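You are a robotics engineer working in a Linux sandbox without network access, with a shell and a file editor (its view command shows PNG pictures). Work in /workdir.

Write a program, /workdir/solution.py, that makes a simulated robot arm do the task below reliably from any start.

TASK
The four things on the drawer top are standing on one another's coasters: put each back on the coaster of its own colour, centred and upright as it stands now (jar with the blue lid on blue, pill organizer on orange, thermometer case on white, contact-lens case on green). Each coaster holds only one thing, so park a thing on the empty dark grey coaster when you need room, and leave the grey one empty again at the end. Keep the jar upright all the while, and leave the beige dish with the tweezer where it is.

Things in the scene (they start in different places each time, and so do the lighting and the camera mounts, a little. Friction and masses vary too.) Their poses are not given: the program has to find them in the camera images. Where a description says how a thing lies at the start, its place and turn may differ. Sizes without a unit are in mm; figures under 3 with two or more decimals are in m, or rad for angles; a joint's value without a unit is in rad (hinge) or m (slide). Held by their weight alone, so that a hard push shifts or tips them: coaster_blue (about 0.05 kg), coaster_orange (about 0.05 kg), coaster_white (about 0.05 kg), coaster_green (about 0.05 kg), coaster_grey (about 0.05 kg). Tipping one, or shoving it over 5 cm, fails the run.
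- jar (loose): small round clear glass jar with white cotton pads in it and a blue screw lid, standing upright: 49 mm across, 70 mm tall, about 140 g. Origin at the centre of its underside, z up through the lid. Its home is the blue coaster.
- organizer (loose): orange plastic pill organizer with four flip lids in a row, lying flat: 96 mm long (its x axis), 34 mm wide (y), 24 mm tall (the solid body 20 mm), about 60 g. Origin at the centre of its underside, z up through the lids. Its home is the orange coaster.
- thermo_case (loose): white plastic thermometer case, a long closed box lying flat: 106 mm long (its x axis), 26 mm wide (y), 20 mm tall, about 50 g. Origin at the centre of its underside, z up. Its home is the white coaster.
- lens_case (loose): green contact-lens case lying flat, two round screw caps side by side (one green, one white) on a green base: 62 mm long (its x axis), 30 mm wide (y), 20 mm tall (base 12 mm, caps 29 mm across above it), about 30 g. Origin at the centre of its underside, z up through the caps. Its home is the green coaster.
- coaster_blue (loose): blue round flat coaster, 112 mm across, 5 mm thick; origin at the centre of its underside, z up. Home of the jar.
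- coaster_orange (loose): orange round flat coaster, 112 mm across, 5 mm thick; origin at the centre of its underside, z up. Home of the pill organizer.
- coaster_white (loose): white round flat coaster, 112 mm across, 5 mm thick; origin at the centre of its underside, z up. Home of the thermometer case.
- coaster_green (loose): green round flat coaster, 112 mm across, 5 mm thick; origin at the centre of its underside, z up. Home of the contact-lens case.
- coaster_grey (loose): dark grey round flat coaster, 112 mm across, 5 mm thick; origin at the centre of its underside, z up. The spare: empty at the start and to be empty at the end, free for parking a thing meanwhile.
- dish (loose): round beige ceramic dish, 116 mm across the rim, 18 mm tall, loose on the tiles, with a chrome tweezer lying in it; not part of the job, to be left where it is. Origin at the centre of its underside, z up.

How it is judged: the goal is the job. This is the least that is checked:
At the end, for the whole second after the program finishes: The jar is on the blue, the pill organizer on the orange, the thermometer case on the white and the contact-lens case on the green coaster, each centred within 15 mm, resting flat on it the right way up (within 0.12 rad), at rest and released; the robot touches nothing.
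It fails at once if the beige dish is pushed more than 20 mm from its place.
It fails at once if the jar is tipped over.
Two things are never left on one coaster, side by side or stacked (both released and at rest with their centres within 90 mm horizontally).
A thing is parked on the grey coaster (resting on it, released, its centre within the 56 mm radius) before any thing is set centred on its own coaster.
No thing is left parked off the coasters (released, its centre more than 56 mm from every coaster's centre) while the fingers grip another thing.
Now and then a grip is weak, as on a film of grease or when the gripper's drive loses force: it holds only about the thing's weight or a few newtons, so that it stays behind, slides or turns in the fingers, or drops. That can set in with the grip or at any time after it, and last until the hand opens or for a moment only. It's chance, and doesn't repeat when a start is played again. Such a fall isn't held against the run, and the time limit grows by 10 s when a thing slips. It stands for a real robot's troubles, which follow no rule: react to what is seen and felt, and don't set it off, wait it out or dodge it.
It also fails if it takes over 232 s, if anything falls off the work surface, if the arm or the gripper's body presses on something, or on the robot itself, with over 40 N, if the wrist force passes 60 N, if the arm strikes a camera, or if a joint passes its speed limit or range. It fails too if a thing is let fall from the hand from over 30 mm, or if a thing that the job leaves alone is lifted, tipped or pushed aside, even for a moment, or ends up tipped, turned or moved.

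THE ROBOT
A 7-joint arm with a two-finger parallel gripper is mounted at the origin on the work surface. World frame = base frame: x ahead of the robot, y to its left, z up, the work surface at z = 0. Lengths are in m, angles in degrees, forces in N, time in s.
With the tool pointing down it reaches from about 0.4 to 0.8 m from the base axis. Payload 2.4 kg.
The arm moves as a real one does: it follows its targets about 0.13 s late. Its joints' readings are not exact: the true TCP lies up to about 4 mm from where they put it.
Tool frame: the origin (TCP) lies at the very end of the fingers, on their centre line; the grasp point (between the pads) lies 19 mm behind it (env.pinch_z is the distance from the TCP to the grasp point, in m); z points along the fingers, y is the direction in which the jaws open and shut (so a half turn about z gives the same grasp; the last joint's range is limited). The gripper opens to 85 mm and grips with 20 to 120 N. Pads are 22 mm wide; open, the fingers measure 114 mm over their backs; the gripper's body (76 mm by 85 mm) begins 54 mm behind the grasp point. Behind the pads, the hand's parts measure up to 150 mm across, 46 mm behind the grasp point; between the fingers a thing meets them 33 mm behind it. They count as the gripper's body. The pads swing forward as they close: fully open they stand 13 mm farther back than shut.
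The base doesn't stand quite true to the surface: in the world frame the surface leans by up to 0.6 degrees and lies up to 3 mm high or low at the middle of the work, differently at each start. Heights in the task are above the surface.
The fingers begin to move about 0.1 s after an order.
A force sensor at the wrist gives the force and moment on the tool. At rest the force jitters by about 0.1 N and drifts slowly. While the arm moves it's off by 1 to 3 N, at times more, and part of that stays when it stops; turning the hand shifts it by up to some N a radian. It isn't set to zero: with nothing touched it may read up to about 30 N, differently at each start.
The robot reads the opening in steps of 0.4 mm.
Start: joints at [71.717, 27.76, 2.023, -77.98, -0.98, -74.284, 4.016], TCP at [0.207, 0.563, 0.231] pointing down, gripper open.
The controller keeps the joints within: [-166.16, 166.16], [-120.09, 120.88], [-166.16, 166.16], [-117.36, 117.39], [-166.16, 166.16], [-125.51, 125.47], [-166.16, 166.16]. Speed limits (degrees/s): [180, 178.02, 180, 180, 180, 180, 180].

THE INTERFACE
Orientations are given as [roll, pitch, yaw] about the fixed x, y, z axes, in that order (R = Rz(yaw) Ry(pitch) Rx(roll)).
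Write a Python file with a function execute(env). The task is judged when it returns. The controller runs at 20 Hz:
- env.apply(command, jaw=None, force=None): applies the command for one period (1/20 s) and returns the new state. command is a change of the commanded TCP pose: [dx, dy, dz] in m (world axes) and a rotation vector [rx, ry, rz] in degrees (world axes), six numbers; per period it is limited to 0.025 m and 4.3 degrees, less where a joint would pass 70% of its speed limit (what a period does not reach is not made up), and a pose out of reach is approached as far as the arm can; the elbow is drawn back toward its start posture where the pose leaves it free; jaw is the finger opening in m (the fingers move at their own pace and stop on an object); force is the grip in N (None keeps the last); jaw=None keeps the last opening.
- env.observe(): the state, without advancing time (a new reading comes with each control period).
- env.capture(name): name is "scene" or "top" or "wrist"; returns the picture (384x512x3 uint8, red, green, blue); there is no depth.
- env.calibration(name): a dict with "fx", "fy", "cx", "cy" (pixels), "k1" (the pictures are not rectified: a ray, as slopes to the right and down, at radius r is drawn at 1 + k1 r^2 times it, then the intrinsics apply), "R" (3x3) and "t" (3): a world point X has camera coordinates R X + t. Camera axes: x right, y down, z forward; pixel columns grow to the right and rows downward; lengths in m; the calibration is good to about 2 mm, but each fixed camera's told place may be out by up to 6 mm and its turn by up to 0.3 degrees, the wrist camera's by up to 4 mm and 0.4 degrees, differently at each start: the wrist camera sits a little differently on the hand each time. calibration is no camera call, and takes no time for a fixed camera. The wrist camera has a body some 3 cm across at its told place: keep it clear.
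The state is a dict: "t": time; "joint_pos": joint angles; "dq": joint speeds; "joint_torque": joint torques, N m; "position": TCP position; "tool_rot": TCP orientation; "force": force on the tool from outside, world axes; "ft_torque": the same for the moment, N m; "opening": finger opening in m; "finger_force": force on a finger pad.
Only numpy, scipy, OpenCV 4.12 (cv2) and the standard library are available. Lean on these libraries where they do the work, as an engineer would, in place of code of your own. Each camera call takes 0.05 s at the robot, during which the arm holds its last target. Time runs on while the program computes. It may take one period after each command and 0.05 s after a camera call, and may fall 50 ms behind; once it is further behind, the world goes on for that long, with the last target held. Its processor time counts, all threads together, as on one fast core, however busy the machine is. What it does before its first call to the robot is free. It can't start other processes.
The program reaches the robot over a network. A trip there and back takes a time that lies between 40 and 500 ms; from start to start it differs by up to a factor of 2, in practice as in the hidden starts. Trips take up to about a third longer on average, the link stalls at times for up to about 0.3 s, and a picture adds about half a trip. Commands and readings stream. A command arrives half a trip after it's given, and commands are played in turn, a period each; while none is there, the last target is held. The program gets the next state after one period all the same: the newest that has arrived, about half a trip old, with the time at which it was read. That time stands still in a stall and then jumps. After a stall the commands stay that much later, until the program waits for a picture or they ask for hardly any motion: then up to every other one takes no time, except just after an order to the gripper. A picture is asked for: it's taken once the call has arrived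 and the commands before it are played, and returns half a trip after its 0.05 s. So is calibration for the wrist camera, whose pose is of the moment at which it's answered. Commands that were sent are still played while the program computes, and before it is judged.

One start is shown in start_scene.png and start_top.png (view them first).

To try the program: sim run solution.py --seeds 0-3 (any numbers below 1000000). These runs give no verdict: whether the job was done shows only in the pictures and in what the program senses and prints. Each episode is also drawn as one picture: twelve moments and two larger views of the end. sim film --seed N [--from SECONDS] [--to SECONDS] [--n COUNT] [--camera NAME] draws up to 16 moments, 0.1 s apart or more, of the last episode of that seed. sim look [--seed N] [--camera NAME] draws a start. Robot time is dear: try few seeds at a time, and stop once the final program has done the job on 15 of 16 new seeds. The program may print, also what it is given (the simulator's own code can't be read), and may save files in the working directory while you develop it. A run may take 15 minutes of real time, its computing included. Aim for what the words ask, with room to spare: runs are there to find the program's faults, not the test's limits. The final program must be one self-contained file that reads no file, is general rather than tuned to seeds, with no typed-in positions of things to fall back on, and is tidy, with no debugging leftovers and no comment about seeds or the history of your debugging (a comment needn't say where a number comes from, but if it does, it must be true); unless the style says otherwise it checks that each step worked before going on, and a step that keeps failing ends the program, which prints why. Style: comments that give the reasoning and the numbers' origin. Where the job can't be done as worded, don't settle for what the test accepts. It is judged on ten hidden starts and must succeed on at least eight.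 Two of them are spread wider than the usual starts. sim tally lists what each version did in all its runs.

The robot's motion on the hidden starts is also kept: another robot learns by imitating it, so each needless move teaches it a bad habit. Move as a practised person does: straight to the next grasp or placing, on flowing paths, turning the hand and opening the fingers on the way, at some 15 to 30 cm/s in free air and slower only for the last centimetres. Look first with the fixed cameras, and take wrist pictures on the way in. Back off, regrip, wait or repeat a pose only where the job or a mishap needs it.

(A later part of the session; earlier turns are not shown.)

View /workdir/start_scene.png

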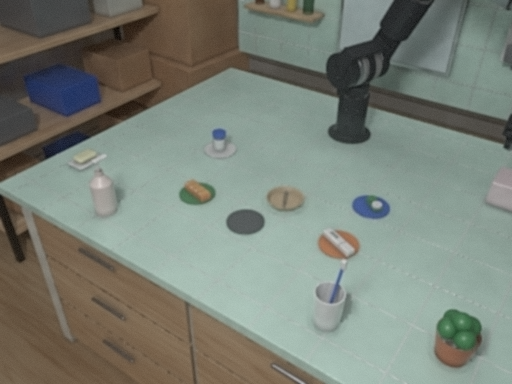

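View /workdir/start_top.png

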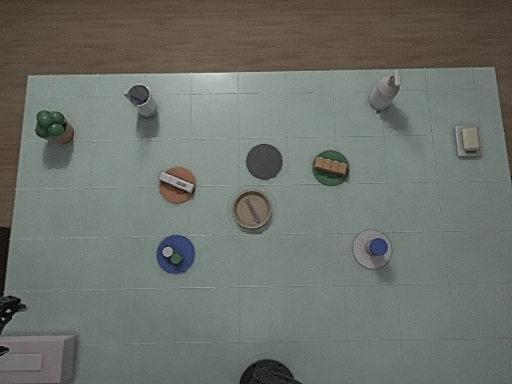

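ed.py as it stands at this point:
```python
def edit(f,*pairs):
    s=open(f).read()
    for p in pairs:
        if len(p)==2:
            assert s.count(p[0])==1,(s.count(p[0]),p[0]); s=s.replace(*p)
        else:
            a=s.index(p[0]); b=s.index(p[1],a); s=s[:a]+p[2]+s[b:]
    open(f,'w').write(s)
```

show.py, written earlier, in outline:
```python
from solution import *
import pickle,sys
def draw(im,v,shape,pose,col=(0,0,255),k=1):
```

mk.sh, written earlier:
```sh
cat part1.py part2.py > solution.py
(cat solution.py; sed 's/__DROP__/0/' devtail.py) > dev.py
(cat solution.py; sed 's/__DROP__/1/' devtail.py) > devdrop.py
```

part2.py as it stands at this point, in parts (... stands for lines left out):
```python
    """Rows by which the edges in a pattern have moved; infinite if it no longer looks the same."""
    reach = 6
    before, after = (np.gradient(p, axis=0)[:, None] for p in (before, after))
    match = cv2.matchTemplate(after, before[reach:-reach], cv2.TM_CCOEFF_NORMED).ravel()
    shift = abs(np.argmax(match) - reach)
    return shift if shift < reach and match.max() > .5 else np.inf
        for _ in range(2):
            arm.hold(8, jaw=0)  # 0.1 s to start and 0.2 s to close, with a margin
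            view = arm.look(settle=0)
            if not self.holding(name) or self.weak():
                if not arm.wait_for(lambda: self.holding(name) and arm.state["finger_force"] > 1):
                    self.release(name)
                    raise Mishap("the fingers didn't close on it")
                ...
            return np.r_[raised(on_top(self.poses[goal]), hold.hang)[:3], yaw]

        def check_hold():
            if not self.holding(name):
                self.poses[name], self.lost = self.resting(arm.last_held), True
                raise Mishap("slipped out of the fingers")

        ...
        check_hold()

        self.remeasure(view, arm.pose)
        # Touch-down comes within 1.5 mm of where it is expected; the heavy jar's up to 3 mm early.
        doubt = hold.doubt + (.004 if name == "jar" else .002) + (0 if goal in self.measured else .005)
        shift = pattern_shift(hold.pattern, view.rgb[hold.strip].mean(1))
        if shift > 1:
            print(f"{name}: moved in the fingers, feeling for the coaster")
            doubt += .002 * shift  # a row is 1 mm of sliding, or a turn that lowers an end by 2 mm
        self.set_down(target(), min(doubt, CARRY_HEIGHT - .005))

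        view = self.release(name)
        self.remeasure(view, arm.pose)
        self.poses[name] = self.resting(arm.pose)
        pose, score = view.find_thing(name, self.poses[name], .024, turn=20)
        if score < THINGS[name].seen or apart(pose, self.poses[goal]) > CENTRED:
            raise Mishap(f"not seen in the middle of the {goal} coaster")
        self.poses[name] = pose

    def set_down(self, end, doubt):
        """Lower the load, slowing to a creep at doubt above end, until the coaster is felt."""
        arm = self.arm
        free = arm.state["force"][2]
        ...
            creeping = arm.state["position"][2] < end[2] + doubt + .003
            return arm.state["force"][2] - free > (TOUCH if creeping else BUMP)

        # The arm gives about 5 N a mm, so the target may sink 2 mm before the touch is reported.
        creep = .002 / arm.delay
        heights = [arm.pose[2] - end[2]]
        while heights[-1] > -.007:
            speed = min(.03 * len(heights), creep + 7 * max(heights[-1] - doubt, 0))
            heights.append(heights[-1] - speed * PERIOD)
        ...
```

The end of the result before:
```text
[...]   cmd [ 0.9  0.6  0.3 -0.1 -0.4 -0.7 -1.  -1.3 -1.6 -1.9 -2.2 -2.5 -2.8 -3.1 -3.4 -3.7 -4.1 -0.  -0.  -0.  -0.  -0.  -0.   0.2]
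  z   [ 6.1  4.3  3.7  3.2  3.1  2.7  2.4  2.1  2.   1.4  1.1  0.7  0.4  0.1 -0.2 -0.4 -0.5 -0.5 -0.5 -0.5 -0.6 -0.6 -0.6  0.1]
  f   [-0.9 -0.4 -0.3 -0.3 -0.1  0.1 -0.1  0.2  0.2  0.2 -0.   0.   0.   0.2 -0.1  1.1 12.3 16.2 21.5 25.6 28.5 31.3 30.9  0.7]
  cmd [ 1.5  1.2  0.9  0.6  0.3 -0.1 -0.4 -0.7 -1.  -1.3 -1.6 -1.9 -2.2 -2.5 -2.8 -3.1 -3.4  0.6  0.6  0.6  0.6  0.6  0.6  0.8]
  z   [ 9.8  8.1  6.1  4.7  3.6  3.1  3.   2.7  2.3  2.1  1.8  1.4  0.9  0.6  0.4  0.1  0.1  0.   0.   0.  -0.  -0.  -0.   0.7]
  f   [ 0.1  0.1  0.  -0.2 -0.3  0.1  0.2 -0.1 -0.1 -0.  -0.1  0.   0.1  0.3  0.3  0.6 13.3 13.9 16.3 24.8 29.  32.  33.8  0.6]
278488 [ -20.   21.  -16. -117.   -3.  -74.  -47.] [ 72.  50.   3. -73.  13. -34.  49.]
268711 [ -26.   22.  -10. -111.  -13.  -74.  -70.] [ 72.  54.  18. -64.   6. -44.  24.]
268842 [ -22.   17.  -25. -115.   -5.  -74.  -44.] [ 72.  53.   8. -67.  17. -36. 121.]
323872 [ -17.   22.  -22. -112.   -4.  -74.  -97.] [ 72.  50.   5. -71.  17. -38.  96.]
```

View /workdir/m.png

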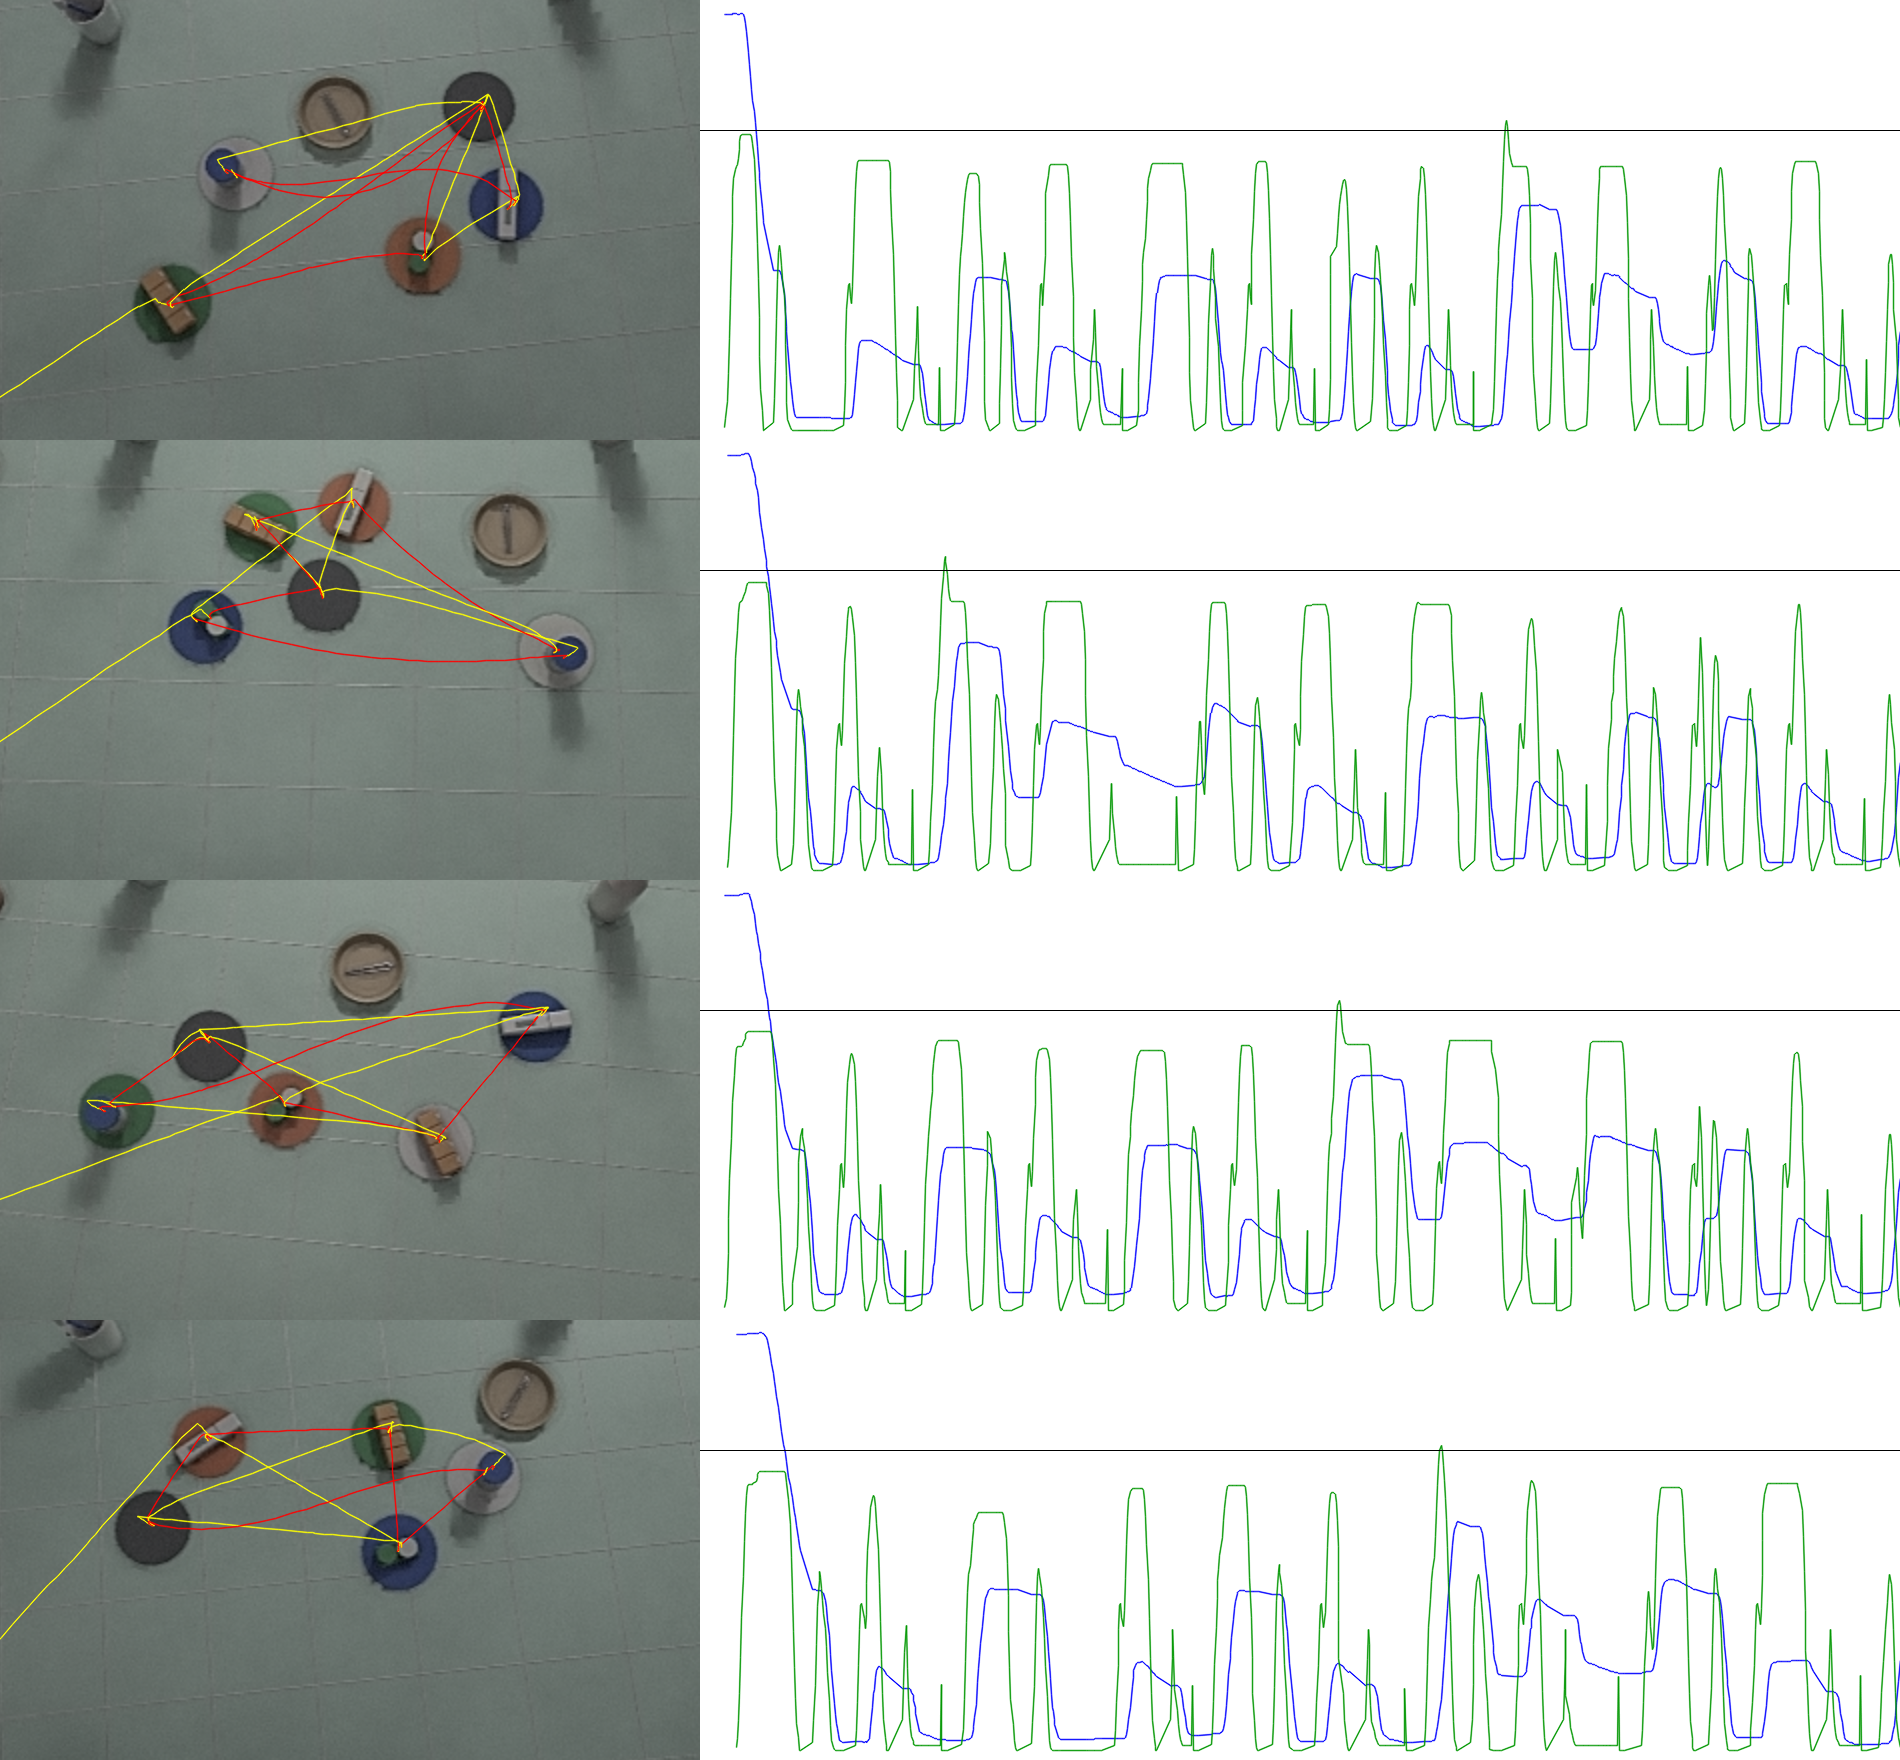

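```bash
cd /workdir; python3 - <<'E'
from ed import edit
edit('part2.py',
('GRIP = 30 ','GRIP = 24 '),
('''        # The arm gives about 5 N a mm, so the target may sink 2 mm before the touch is reported.
        creep = .002 / arm.delay''','''        # The arm pushes up to 15 N a mm, so the target may sink only 1.3 mm before the touch is reported.
        creep = .0013 / arm.delay'''),
('while heights[-1] > -.007:','while heights[-1] > -min(doubt / 2, .005):'),
('"""Lower the load, slowing to a creep at doubt above end, until the coaster is felt."""','"""Lower the load, creeping from doubt above end until the coaster is felt or end is just passed."""'),
('''doubt += .002 * shift  # a row is 1 mm of sliding, or a turn that lowers an end by 2 mm''','''# A row is 0.8 mm of sliding, or a turn that lowers an end by 2 % of the length.
            doubt += .02 * THINGS[name].length * shift'''),
("within 1.5 mm of where it is expected; the heavy jar's up to 3 mm early","within about 2 mm of where it is expected; the heavy jar's often earlier"),
('.024, turn=20)','.024, turn=0)'),
('''    reach = 6
''','''    reach = 12
'''),
('''    match = cv2.matchTemplate(after, before[reach:-reach], cv2.TM_CCOEFF_NORMED).ravel()''','''    match = cv2.matchTemplate(np.pad(after, ((reach, reach), (0, 0), (0, 0))), before, cv2.TM_CCOEFF_NORMED).ravel()'''),
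('''            if not self.holding(name) or self.weak():
                if not arm.wait_for(lambda: self.holding(name) and arm.state["finger_force"] > 1):''','''            if not self.holding(name):
                if not arm.wait_for(lambda: self.holding(name)):'''),
)
E
sh mk.sh; sim run devdrop.py --seeds 6-8 | tee out.txt;  python3 show.py $(awk '/tag/{print $2}' out.txt) | grep -v "ff=2. | [a-z]* d=[^|]*$"
```

```text
seed 6: ran (53.85 s, 0.48 s of it while the program computed)
  peaks (forces smoothed over 0.04 s; joint_speed as a share of its limit): {'wrist_N': 15.78, 'joint_speed': 0.22}
  printed:
    tag 123085
    lens_case: slipped out of the fingers
    lens_case is on grey, 2.7 mm from its centre
    jar: slipped out of the fingers
    jar: the fingers didn't close on it
    jar: the fingers didn't close on it
    jar: the fingers didn't close on it
    jar: the fingers didn't close on it
    Stopped: jar isn't on the blue coaster after 5 tries
seed 7: ran (73.14 s, 1.29 s of it while the program computed)
  peaks (forces smoothed over 0.04 s; joint_speed as a share of its limit): {'wrist_N': 18.0, 'joint_speed': 0.32}
  printed:
    tag 125673
    thermo_case: slipped out of the fingers
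    thermo_case is on grey, 1.2 mm from its centre
    organizer: slipped out of the fingers
    organizer is on orange, 0.5 mm from its centre
    thermo_case: slipped out of the fingers
    thermo_case is on white, 2.4 mm from its centre
    lens_case: slipped out of the fingers
    lens_case is on grey, 5.3 mm from its centre
    jar is on blue, 1.6 mm from its centre
    lens_case: slipped out of the fingers
    lens_case is on green, 0.7 mm from its centre
seed 8: ran (57.37 s, 1.23 s of it while the program computed)
  peaks (forces smoothed over 0.04 s; joint_speed as a share of its limit): {'wrist_N': 17.31, 'joint_speed': 0.22}
  printed:
    tag 122541
    thermo_case: slipped out of the fingers
    thermo_case is on grey, 0.7 mm from its centre
    jar: slipped out of the fingers
    jar is on blue, 2.8 mm from its centre
    lens_case: slipped out of the fingers
    lens_case: the fingers didn't close on it
    lens_case: the fingers didn't close on it
    lens_case: the fingers didn't close on it
    lens_case: the fingers didn't close on it
    Stopped: lens_case isn't on the green coaster after 5 tries
seed 6 drawn, picture: /workdir/pics/film_14_6.png
seed 7 drawn, picture: /workdir/pics/film_14_7.png
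seed 8 drawn, picture: /workdir/pics/film_14_8.png
3 run
== 123085
1 t=3.8 op=0.0600 ff=0 | blue d=[6.1 1.8 0.5] | lens_case d=[-1.5 -1.5  0.   3. ] sc=0.72 
3 t=9.4 op=0.0000 ff=0 
4 t=11.1 op=0.0600 ff=0 | lens_case d=[ 26.5 -29.5   0.  166. ] sc=0.68 | lens_case d=[ 26.5 -29.5   0.  166. ] sc=0.68 
5 t=12.8 op=0.0600 ff=0 | lens_case d=[ 2.5 -0.5  0.  -0.8] sc=0.65 
6 t=14.6 op=0.0287 ff=24 
7 t=16.3 op=0.0287 ff=24 | grey d=[-7.8 -1.8 -1.3] | shift 0 | set n=35 dz=6.1 fmax=12.9
8 t=18.9 op=0.0600 ff=0 | grey d=[ 0.1 -0.7  1.1] | lens_case d=[ -2.5  -1.5   0.  179.2] sc=0.70 
9 t=22.3 op=0.0790 ff=0 | white d=[ 4.3 -2.9 -1. ] | jar d=[-1.  0.  0.  0.] sc=0.90 
11 t=27.2 op=0.0790 ff=0 | white d=[ 3.  -2.2  0.3] | jar d=[-72.   78.5   0.    0. ] sc=0.27 | jar d=[-51.5  83.    0.    0. ] sc=0.32 
12 t=28.6 op=0.0790 ff=0 | white d=[-1.  -1.1 -0.6] | jar d=[-56.5  84.5   0.    0. ] sc=0.30 | jar d=[-59.   86.5   0.    0. ] sc=0.33 
13 t=31.3 op=0.0790 ff=0 | jar d=[-5.  1.  0.  0.] sc=0.55 | jar d=[31. 33.  0.  0.] sc=0.55 | jar d=[-13.5  47.    0.    0. ] sc=0.55 | jar d=[-45.  21.   0.   0.] sc=0.55 | jar d=[ 39. -11.   0.   0.] sc=0.55 | jar d=[-40. -40.   0.   0.] sc=0.00 
14 t=33.6 op=0.0790 ff=0 | blue d=[-2.7  1.7 -0.5] | jar d=[-7.5  7.5  0.   0. ] sc=0.42 | jar d=[-7.5  7.5  0.   0. ] sc=0.42 
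15 t=35.4 op=0.0043 ff=0 
16 t=37.2 op=0.0531 ff=0 
17 t=38.7 op=0.0790 ff=0 | blue d=[-1.6 -0.6  0.4] | jar d=[-2.  9.  0.  0.] sc=0.37 | jar d=[-2.  9.  0.  0.] sc=0.37 
18 t=40.4 op=0.0093 ff=0 
19 t=42.1 op=0.0431 ff=0 
20 t=43.6 op=0.0790 ff=0 | blue d=[ 0.1 -0.2 -0.4] | jar d=[-2.5 -3.   0.   0. ] sc=0.37 | jar d=[-2.5 -3.   0.   0. ] sc=0.37 
21 t=45.5 op=0.0057 ff=0 
22 t=47.0 op=0.0470 ff=0 
23 t=48.6 op=0.0790 ff=0 | blue d=[0.8 0.6 0.4] | jar d=[-0.5 -1.5  0.   0. ] sc=0.37 | jar d=[-0.5 -1.5  0.   0. ] sc=0.37 
24 t=50.4 op=0.0108 ff=0 
25 t=52.1 op=0.0481 ff=0 
== 125673
1 t=3.4 op=0.0560 ff=0 | orange d=[ 8.9 -1.8 -0.3] | thermo_case d=[-5.  -2.   0.   1.5] sc=0.89 
3 t=6.9 op=0.0000 ff=0 
4 t=8.4 op=0.0560 ff=0 | thermo_case d=[ 16.  -34.    0.  182.2] sc=0.68 | thermo_case d=[ 16.  -34.    0.  182.2] sc=0.68 
5 t=9.9 op=0.0560 ff=0 | thermo_case d=[-0.5  0.5  0.   0. ] sc=0.85 
6 t=11.7 op=0.0255 ff=25 
7 t=13.9 op=0.0255 ff=25 | grey d=[-8.4 -0.9 -1.1] | shift 0 | set n=47 dz=1.1 fmax=8.7
8 t=16.8 op=0.0560 ff=0 | grey d=[-0.1 -0.6  0.3] | thermo_case d=[  1.  -1.   0. 180.] sc=0.57 
9 t=20.0 op=0.0639 ff=0 | white d=[-1.8  2.2 -1.4] | organizer d=[-0.5  0.   0.  -1.5] sc=0.58 
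10 t=21.6 op=0.0334 ff=24 | white NONE
11 t=23.0 op=0.0000 ff=0 
12 t=24.3 op=0.0639 ff=0 | white d=[-0.   0.7  0.3] | organizer d=[ 3.  11.5  0.  -0.8] sc=0.58 | organizer d=[ 3.  11.5  0.  -0.8] sc=0.58 
14 t=28.5 op=0.0334 ff=25 | orange d=[-1.3  2.2  1.5] | shift 0 | set n=26 dz=0.2 fmax=4.3
15 t=30.4 op=0.0639 ff=0 | orange d=[ 0.5 -0.5  0.2] | organizer d=[0.5 0.  0.  0. ] sc=0.48 
16 t=33.1 op=0.0560 ff=0 | grey d=[-0.1  3.1 -0.1] | thermo_case d=[-0.5  3.5  0.   0. ] sc=0.92 
18 t=36.6 op=0.0000 ff=0 
19 t=38.0 op=0.0560 ff=0 | thermo_case d=[-19.5  -2.    0.    3. ] sc=0.75 | thermo_case d=[-19.5  -2.    0.    3. ] sc=0.75 
20 t=39.9 op=0.0276 ff=23 
21 t=41.3 op=0.0276 ff=22 | white d=[ 0.5  0.3 -0.5] | shift 0 | set n=30 dz=5.2 fmax=16.9
22 t=43.7 op=0.0560 ff=0 | white d=[-0.4 -0.3  0.9] | thermo_case d=[-1.  2.  0.  0.] sc=0.41 
23 t=45.7 op=0.0600 ff=0 | blue d=[ 6.  -2.  -0.6] | lens_case d=[-3.   0.   0.   3.2] sc=0.70 
25 t=49.2 op=0.0068 ff=0 
26 t=50.3 op=0.0600 ff=0 | grey d=[ 0.9  0.8 -0.7] | lens_case d=[  1.5  17.    0.  183.2] sc=0.67 | lens_case d=[  1.5  17.    0.  183.2] sc=0.67 
27 t=52.6 op=0.0790 ff=0 | green d=[-5.9  0.6  2.6] | jar d=[ 2.  -0.5  0.   0. ] sc=0.62 
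29 t=56.2 op=0.0477 ff=25 | blue d=[ 0.6 -0.5 -0.2] | shift 0 | set n=34 dz=1.5 fmax=11.7
30 t=58.5 op=0.0790 ff=0 | blue d=[-0.4  0.2 -0. ] | jar d=[0.5 1.5 0.  0. ] sc=0.84 
31 t=60.5 op=0.0600 ff=0 | grey d=[ 0.3 -0.5 -0.2] | lens_case d=[0.5 0.  0.  0. ] sc=0.68 
33 t=64.6 op=0.0600 ff=0 | grey d=[-0.1 -0.4  0.3] | lens_case d=[  4.5  -6.    0.  179.2] sc=0.69 | lens_case d=[  4.5  -6.    0.  179.2] sc=0.69 
35 t=68.9 op=0.0291 ff=24 | green d=[-0.1  0.6 -1.5] | shift 1 | set n=26 dz=0.2 fmax=7.3
36 t=70.8 op=0.0600 ff=0 | green d=[0.3 0.  0.4] | lens_case d=[  1.    0.    0.  181.5] sc=0.49 
== 122541
1 t=3.2 op=0.0560 ff=0 | blue d=[-2.2 -2.1 -5.2] | thermo_case d=[1.5 0.  0.  0.8] sc=0.90 
2 t=4.9 op=0.0255 ff=31 | blue d=[-1.1  1.   2.8] 
3 t=8.4 op=0.0560 ff=0 | thermo_case d=[ 20.5 -30.    0.    0. ] sc=0.50 | thermo_case d=[ 20.5 -30.    0.    0. ] sc=0.50 
4 t=9.8 op=0.0560 ff=0 | thermo_case d=[ 0.  -0.5  0.   0. ] sc=0.82 
5 t=11.6 op=0.0255 ff=25 
6 t=13.9 op=0.0255 ff=24 | grey d=[-0.2  1.8  2.6] | shift 0 | set n=56 dz=0.6 fmax=18.2
7 t=17.2 op=0.0560 ff=0 | grey d=[-0.5  0.5  1.4] | thermo_case d=[ 0.   0.   0.  -0.8] sc=0.57 
8 t=20.1 op=0.0790 ff=0 | green d=[ 2.6 -0.2  0.6] | jar d=[0.  0.5 0.  0. ] sc=0.78 
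10 t=24.8 op=0.0790 ff=0 | jar d=[-12.5  10.5   0.    0. ] sc=0.78 | jar d=[-12.5  10.5   0.    0. ] sc=0.78 
11 t=26.6 op=0.0477 ff=23 
12 t=28.2 op=0.0477 ff=25 | blue d=[ 0.5 -0.3  0.5] | shift 0 | set n=37 dz=6.0 fmax=14.1
13 t=30.6 op=0.0790 ff=0 | blue d=[-0.6 -0.1  1. ] | jar d=[-2.  -2.5  0.   0. ] sc=0.86 
14 t=33.6 op=0.0600 ff=0 | orange d=[ 3.1  1.1 -1.4] | lens_case d=[-5.5 -3.5  0.  -0.8] sc=0.74 
16 t=37.8 op=0.0600 ff=0 | orange d=[ 0.6 -1.  -0.4] | lens_case d=[-83.    3.5   0.  187. ] sc=0.16 | lens_case d=[-88.5   3.5   0.  173. ] sc=0.30 
17 t=39.3 op=0.0600 ff=0 | lens_case d=[-1.5 -0.5  0.  -5.2] sc=0.24 | lens_case d=[-1.5 -0.5  0.  -5.2] sc=0.24 
18 t=41.1 op=0.0187 ff=23 
19 t=42.5 op=0.0578 ff=0 
20 t=43.8 op=0.0600 ff=0 | lens_case d=[-2.  -0.5  0.  -5.5] sc=0.23 | lens_case d=[-2.  -0.5  0.  -5.5] sc=0.23 
21 t=45.5 op=0.0172 ff=23 
22 t=47.0 op=0.0574 ff=0 
23 t=48.2 op=0.0600 ff=0 | lens_case d=[-1.   0.5  0.  -3.8] sc=0.23 | lens_case d=[-1.   0.5  0.  -3.8] sc=0.23 
24 t=50.0 op=0.0180 ff=23 
25 t=51.5 op=0.0592 ff=0 
26 t=52.7 op=0.0600 ff=0 | lens_case d=[-0.5  0.5  0.  -1.5] sc=0.20 | lens_case d=[-0.5  0.5  0.  -1.5] sc=0.20 
27 t=54.5 op=0.0183 ff=23 
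28 t=56.0 op=0.0596 ff=0
```

View /workdir/v_123085.png

View /workdir/v_122541.png

```bash
cd /workdir; python3 - <<'E'
from show import *
for tag,a,b in (('123085',24,26.3),('122541',35.2,37)):
    log,pics,fits=pickle.load(open(f'data/r_{tag}.pkl','rb'))
    for c,j,s in log:
        if a<s['t']<b: print(tag,s['t'],j,s['position'].round(3),round(s['opening'],4),round(s['finger_force']),s['force'].round(1))
E
```

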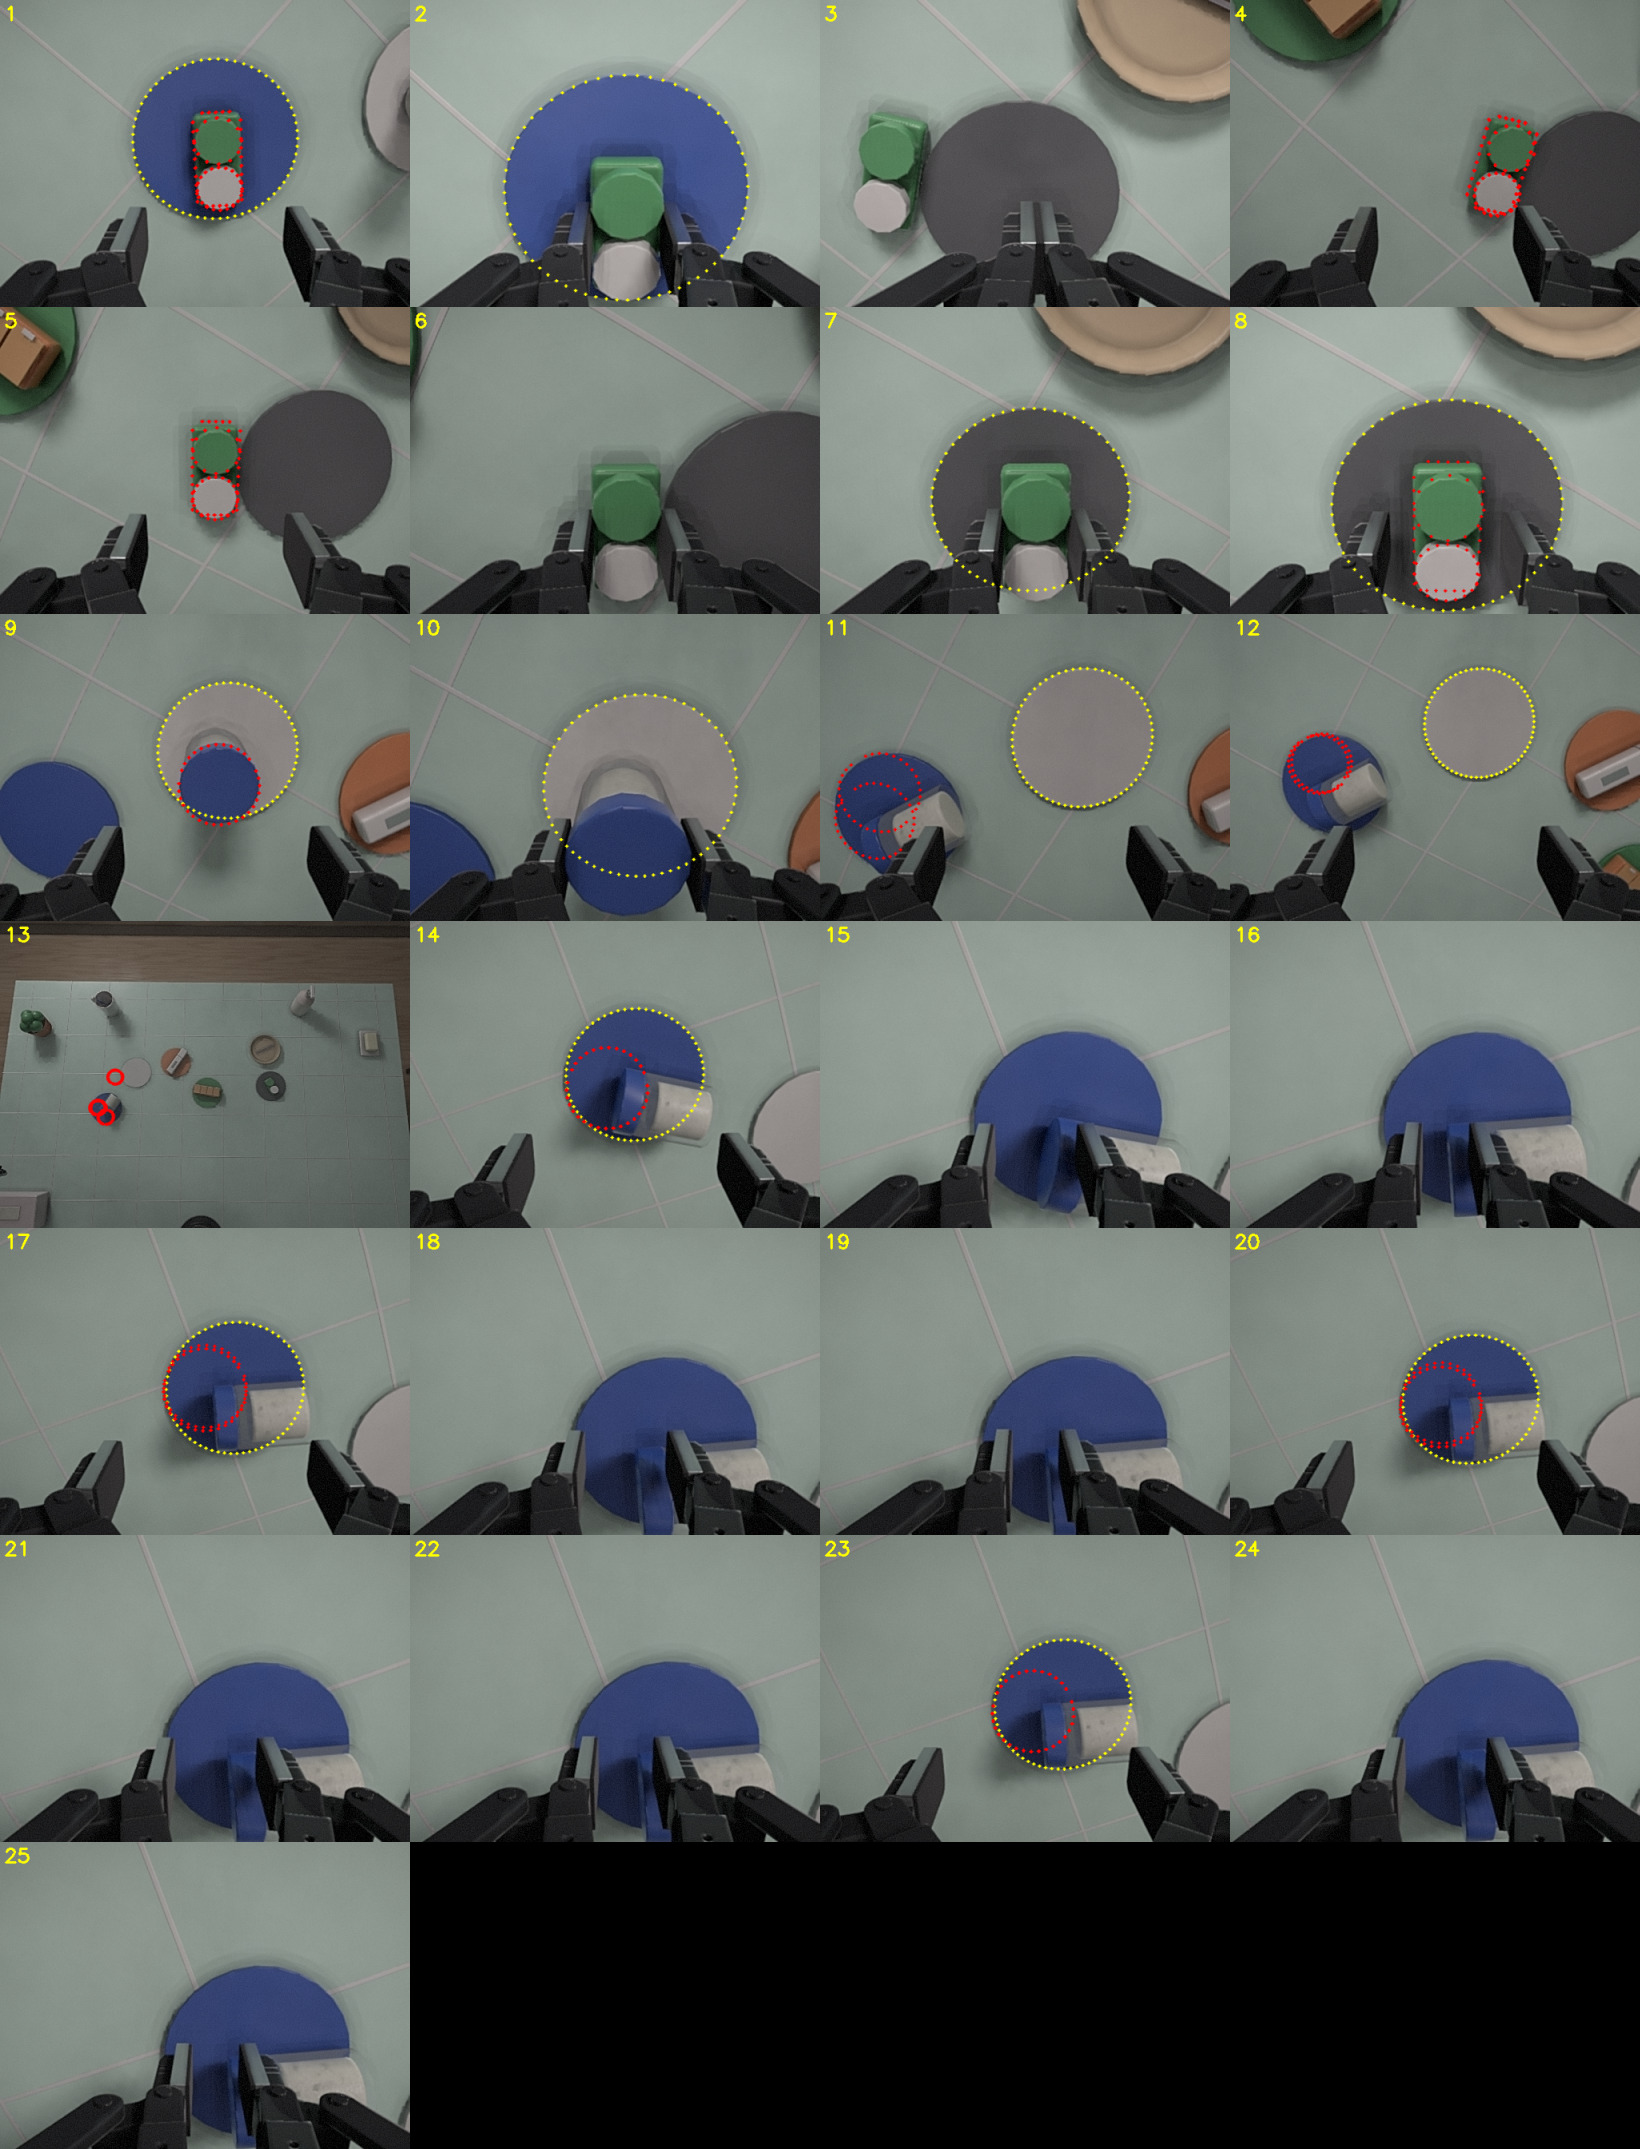

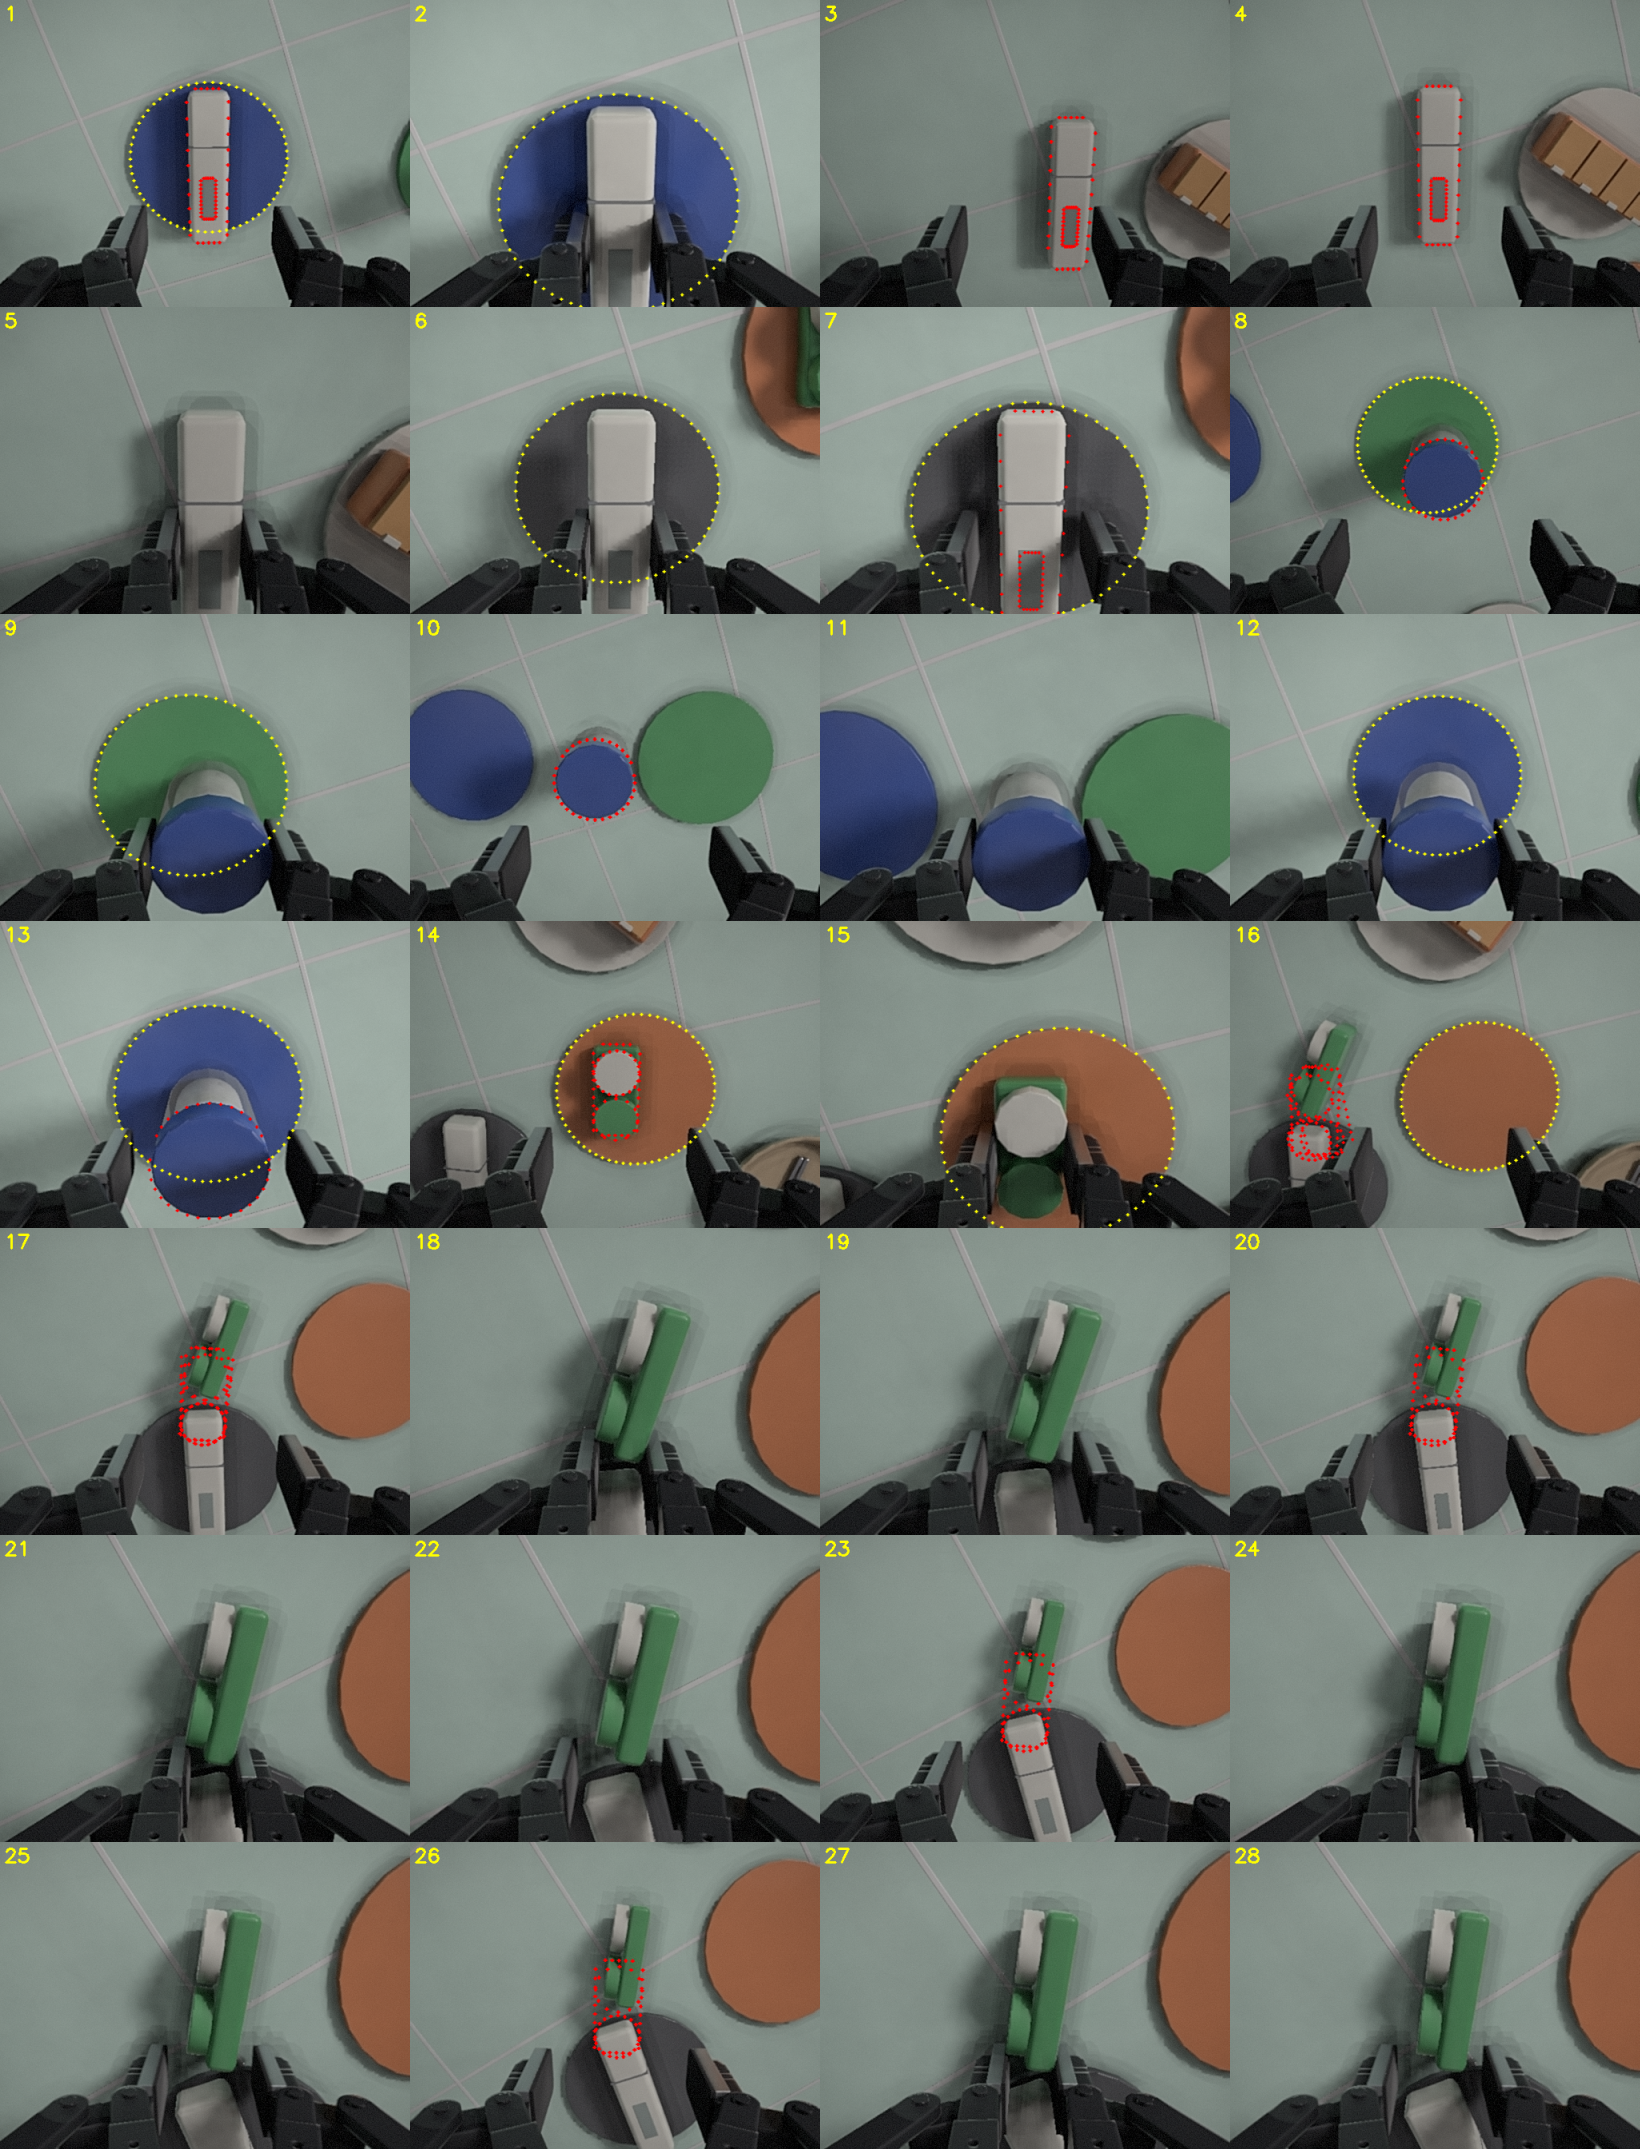

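```text
123085 24.1167 None [0.569 0.257 0.048] 0.0477 24 [-1.5  8.5  5.9]
123085 24.2083 None [0.569 0.257 0.048] 0.0477 24 [-1.5  8.5  7.8]
123085 24.25 None [0.569 0.257 0.048] 0.0477 24 [-1.5  8.6  7.9]
123085 24.3 None [0.569 0.257 0.048] 0.0477 24 [-1.4  8.5  7.9]
123085 24.3333 None [0.569 0.257 0.048] 0.0477 24 [-1.4  8.6  7.9]
123085 24.3833 None [0.569 0.257 0.048] 0.0477 24 [-1.4  8.5  7.9]
123085 24.4333 None [0.569 0.257 0.048] 0.0477 24 [-1.5  8.5  7.8]
123085 24.475 None [0.569 0.257 0.048] 0.0477 24 [-1.5  8.5  7.9]
123085 24.525 None [0.569 0.257 0.048] 0.0477 24 [-1.4  8.4  7.8]
123085 24.5833 None [0.569 0.257 0.048] 0.0477 24 [-1.6  8.1  5.4]
123085 24.6333 None [0.569 0.257 0.048] 0.0477 25 [-2.   8.8 -0. ]
123085 24.65 None [0.569 0.257 0.048] 0.0477 25 [-2.3  8.4 -0.5]
123085 24.7 0.055747 [0.567 0.256 0.05 ] 0.0477 25 [-3.1  7.7 -1.2]
123085 24.75 None [0.567 0.256 0.054] 0.0477 25 [-3.1  7.8 -0.8]
123085 24.8333 None [0.567 0.257 0.065] 0.0477 25 [-2.3  7.8 -0.3]
123085 24.8917 None [0.567 0.258 0.074] 0.0477 25 [-1.3  7.9  0.5]
123085 24.9417 0 [0.566 0.26  0.08 ] 0.0477 25 [-1.1  7.4  0.5]
123085 24.9917 None [0.563 0.263 0.086] 0.0477 25 [-0.7  7.2  0.9]
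123085 25.0417 None [0.559 0.267 0.089] 0.0477 25 [-1.6  7.8  1.1]
123085 25.075 None [0.554 0.27  0.09 ] 0.0477 25 [-1.   8.5  0.7]
123085 25.125 None [0.546 0.275 0.09 ] 0.0477 25 [-0.6  8.7  1.1]
123085 25.175 None [0.537 0.282 0.089] 0.0539 0 [-1.   9.1  1.4]
123085 25.25 None [0.523 0.292 0.089] 0.0556 0 [-2.   7.7  1.4]
123085 25.3 None [0.513 0.3   0.089] 0.0556 0 [-1.7  7.7  1.8]
123085 25.35 None [0.503 0.307 0.089] 0.0535 0 [-2.7  7.9  1.9]
123085 25.4 None [0.493 0.314 0.088] 0.0463 0 [-2.4  7.9  0.7]
123085 25.45 None [0.484 0.322 0.087] 0.0388 0 [-2.5  8.9  2.2]
123085 25.5 None [0.475 0.328 0.087] 0.0312 0 [-2.1  8.   1.3]
123085 25.5333 None [0.47  0.332 0.086] 0.0262 0 [-1.3  7.4  0.5]
123085 25.5833 None [0.463 0.337 0.085] 0.0187 0 [-3.5  7.5  0.6]
123085 25.6083 None [0.46  0.339 0.085] 0.0151 0 [-3.4  8.1  0.6]
123085 25.6583 None [0.456 0.343 0.084] 0.0075 0 [-2.9  8.   0.5]
123085 25.7083 None [0.452 0.345 0.083] 0.0007 0 [-3.2  8.2  0.9]
123085 25.8 None [0.448 0.348 0.082] 0.0 0 [-2.1  8.7  1.2]
123085 25.825 None [0.448 0.348 0.082] 0.0 0 [-1.8  8.2  1.1]
123085 25.8583 None [0.447 0.349 0.081] 0.0 0 [-2.1  8.3  1. ]
123085 25.9083 None [0.446 0.349 0.081] 0.0 0 [-2.3  8.1  1. ]
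123085 25.9833 None [0.446 0.349 0.081] 0.0 0 [-2.5  8.   1. ]
123085 26.0083 0.079 [0.446 0.349 0.082] 0.0 0 [-2.1  8.   0.9]
123085 26.0083 None [0.446 0.349 0.082] 0.0 0 [-2.1  8.   0.9]
123085 26.15 None [0.449 0.346 0.089] 0.0 0 [-3.   7.8  0.2]
123085 26.175 None [0.451 0.345 0.092] 0.0 0 [-3.   8.  -0.1]
123085 26.225 None [0.456 0.342 0.098] 0.0 0 [-2.1  8.8  0.5]
122541 35.275 None [ 0.52  -0.105  0.005] 0.0294 24 [0.5 0.6 9.3]
122541 35.325 None [ 0.52  -0.105  0.005] 0.0294 24 [0.7 0.6 9. ]
122541 35.375 None [ 0.52  -0.105  0.005] 0.0294 24 [0.7 0.7 8.8]
122541 35.425 None [ 0.52  -0.105  0.005] 0.0294 24 [0.8 0.6 8.7]
122541 35.4583 None [ 0.52  -0.105  0.005] 0.0294 24 [0.8 0.5 8. ]
122541 35.525 None [ 0.52  -0.105  0.005] 0.0294 24 [0.3 0.1 5.6]
122541 35.5667 None [ 0.52  -0.105  0.005] 0.0294 24 [0.6 0.  5.2]
122541 35.6167 None [ 0.519 -0.105  0.007] 0.0294 24 [ 0.3 -0.1  4.6]
122541 35.65 None [ 0.519 -0.105  0.008] 0.0294 24 [-0.1 -0.5  4.9]
122541 35.7167 None [ 0.518 -0.105  0.013] 0.0294 24 [-0.3  0.5  4.3]
122541 35.775 None [ 0.518 -0.105  0.02 ] 0.0294 24 [ 0.6 -0.2  5.6]
122541 35.8 0.037438 [ 0.518 -0.104  0.024] 0.0294 24 [ 1.7 -0.2  5.6]
122541 35.8583 None [ 0.518 -0.103  0.032] 0.0294 24 [ 1.  -0.4  5.5]
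122541 35.9167 None [ 0.517 -0.101  0.04 ] 0.0294 24 [ 1.8 -0.2  5.8]
122541 35.975 None [ 0.513 -0.097  0.045] 0.0294 24 [ 2.5 -0.3  5.7]
122541 36.0167 0 [ 0.507 -0.094  0.046] 0.0294 24 [ 1.5 -0.4  6. ]
122541 36.075 None [ 0.498 -0.087  0.048] 0.0327 0 [ 0.4 -1.3  6. ]
122541 36.125 None [ 0.49  -0.079  0.048] 0.0373 0 [ 0.5 -0.8  5. ]
122541 36.175 None [ 0.482 -0.071  0.048] 0.0373 0 [ 0.2 -1.2  5.6]
122541 36.2 None [ 0.478 -0.066  0.048] 0.0373 0 [0.1 0.1 6.5]
122541 36.2583 None [ 0.468 -0.054  0.048] 0.0359 0 [ 0.1 -0.9  7.5]
122541 36.325 None [ 0.457 -0.041  0.048] 0.0266 0 [ 0.3 -0.3  6.6]
122541 36.3667 None [ 0.452 -0.032  0.048] 0.0205 0 [1.  0.2 6.5]
122541 36.4083 None [ 0.447 -0.023  0.048] 0.014 0 [ 0.1 -0.4  6. ]
122541 36.4667 None [ 0.44  -0.012  0.048] 0.0054 0 [-0.2  1.5  5.4]
122541 36.525 None [ 0.435 -0.003  0.048] 0.0 0 [-0.7  1.3  5.7]
122541 36.575 None [0.433 0.002 0.048] 0.0 0 [-0.6  0.4  5.8]
122541 36.625 None [0.431 0.005 0.048] 0.0 0 [-0.4  0.5  6. ]
122541 36.675 None [0.43  0.006 0.048] 0.0 0 [-0.   0.1  5.8]
122541 36.7167 None [0.43  0.006 0.048] 0.0 0 [0.4 0.4 6. ]
122541 36.7583 None [0.43  0.006 0.048] 0.0 0 [ 0.8 -0.2  5.9]
122541 36.8083 None [0.43  0.006 0.049] 0.0 0 [-0.1  0.5  5. ]
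122541 36.8583 None [0.43  0.004 0.051] 0.0 0 [-0.9  0.7  5. ]
122541 36.9083 0.06 [0.432 0.002 0.055] 0.0 0 [-0.9  1.3  5.6]
122541 36.9583 None [ 0.436 -0.002  0.061] 0.0 0 [-0.4  0.3  5.8]
```

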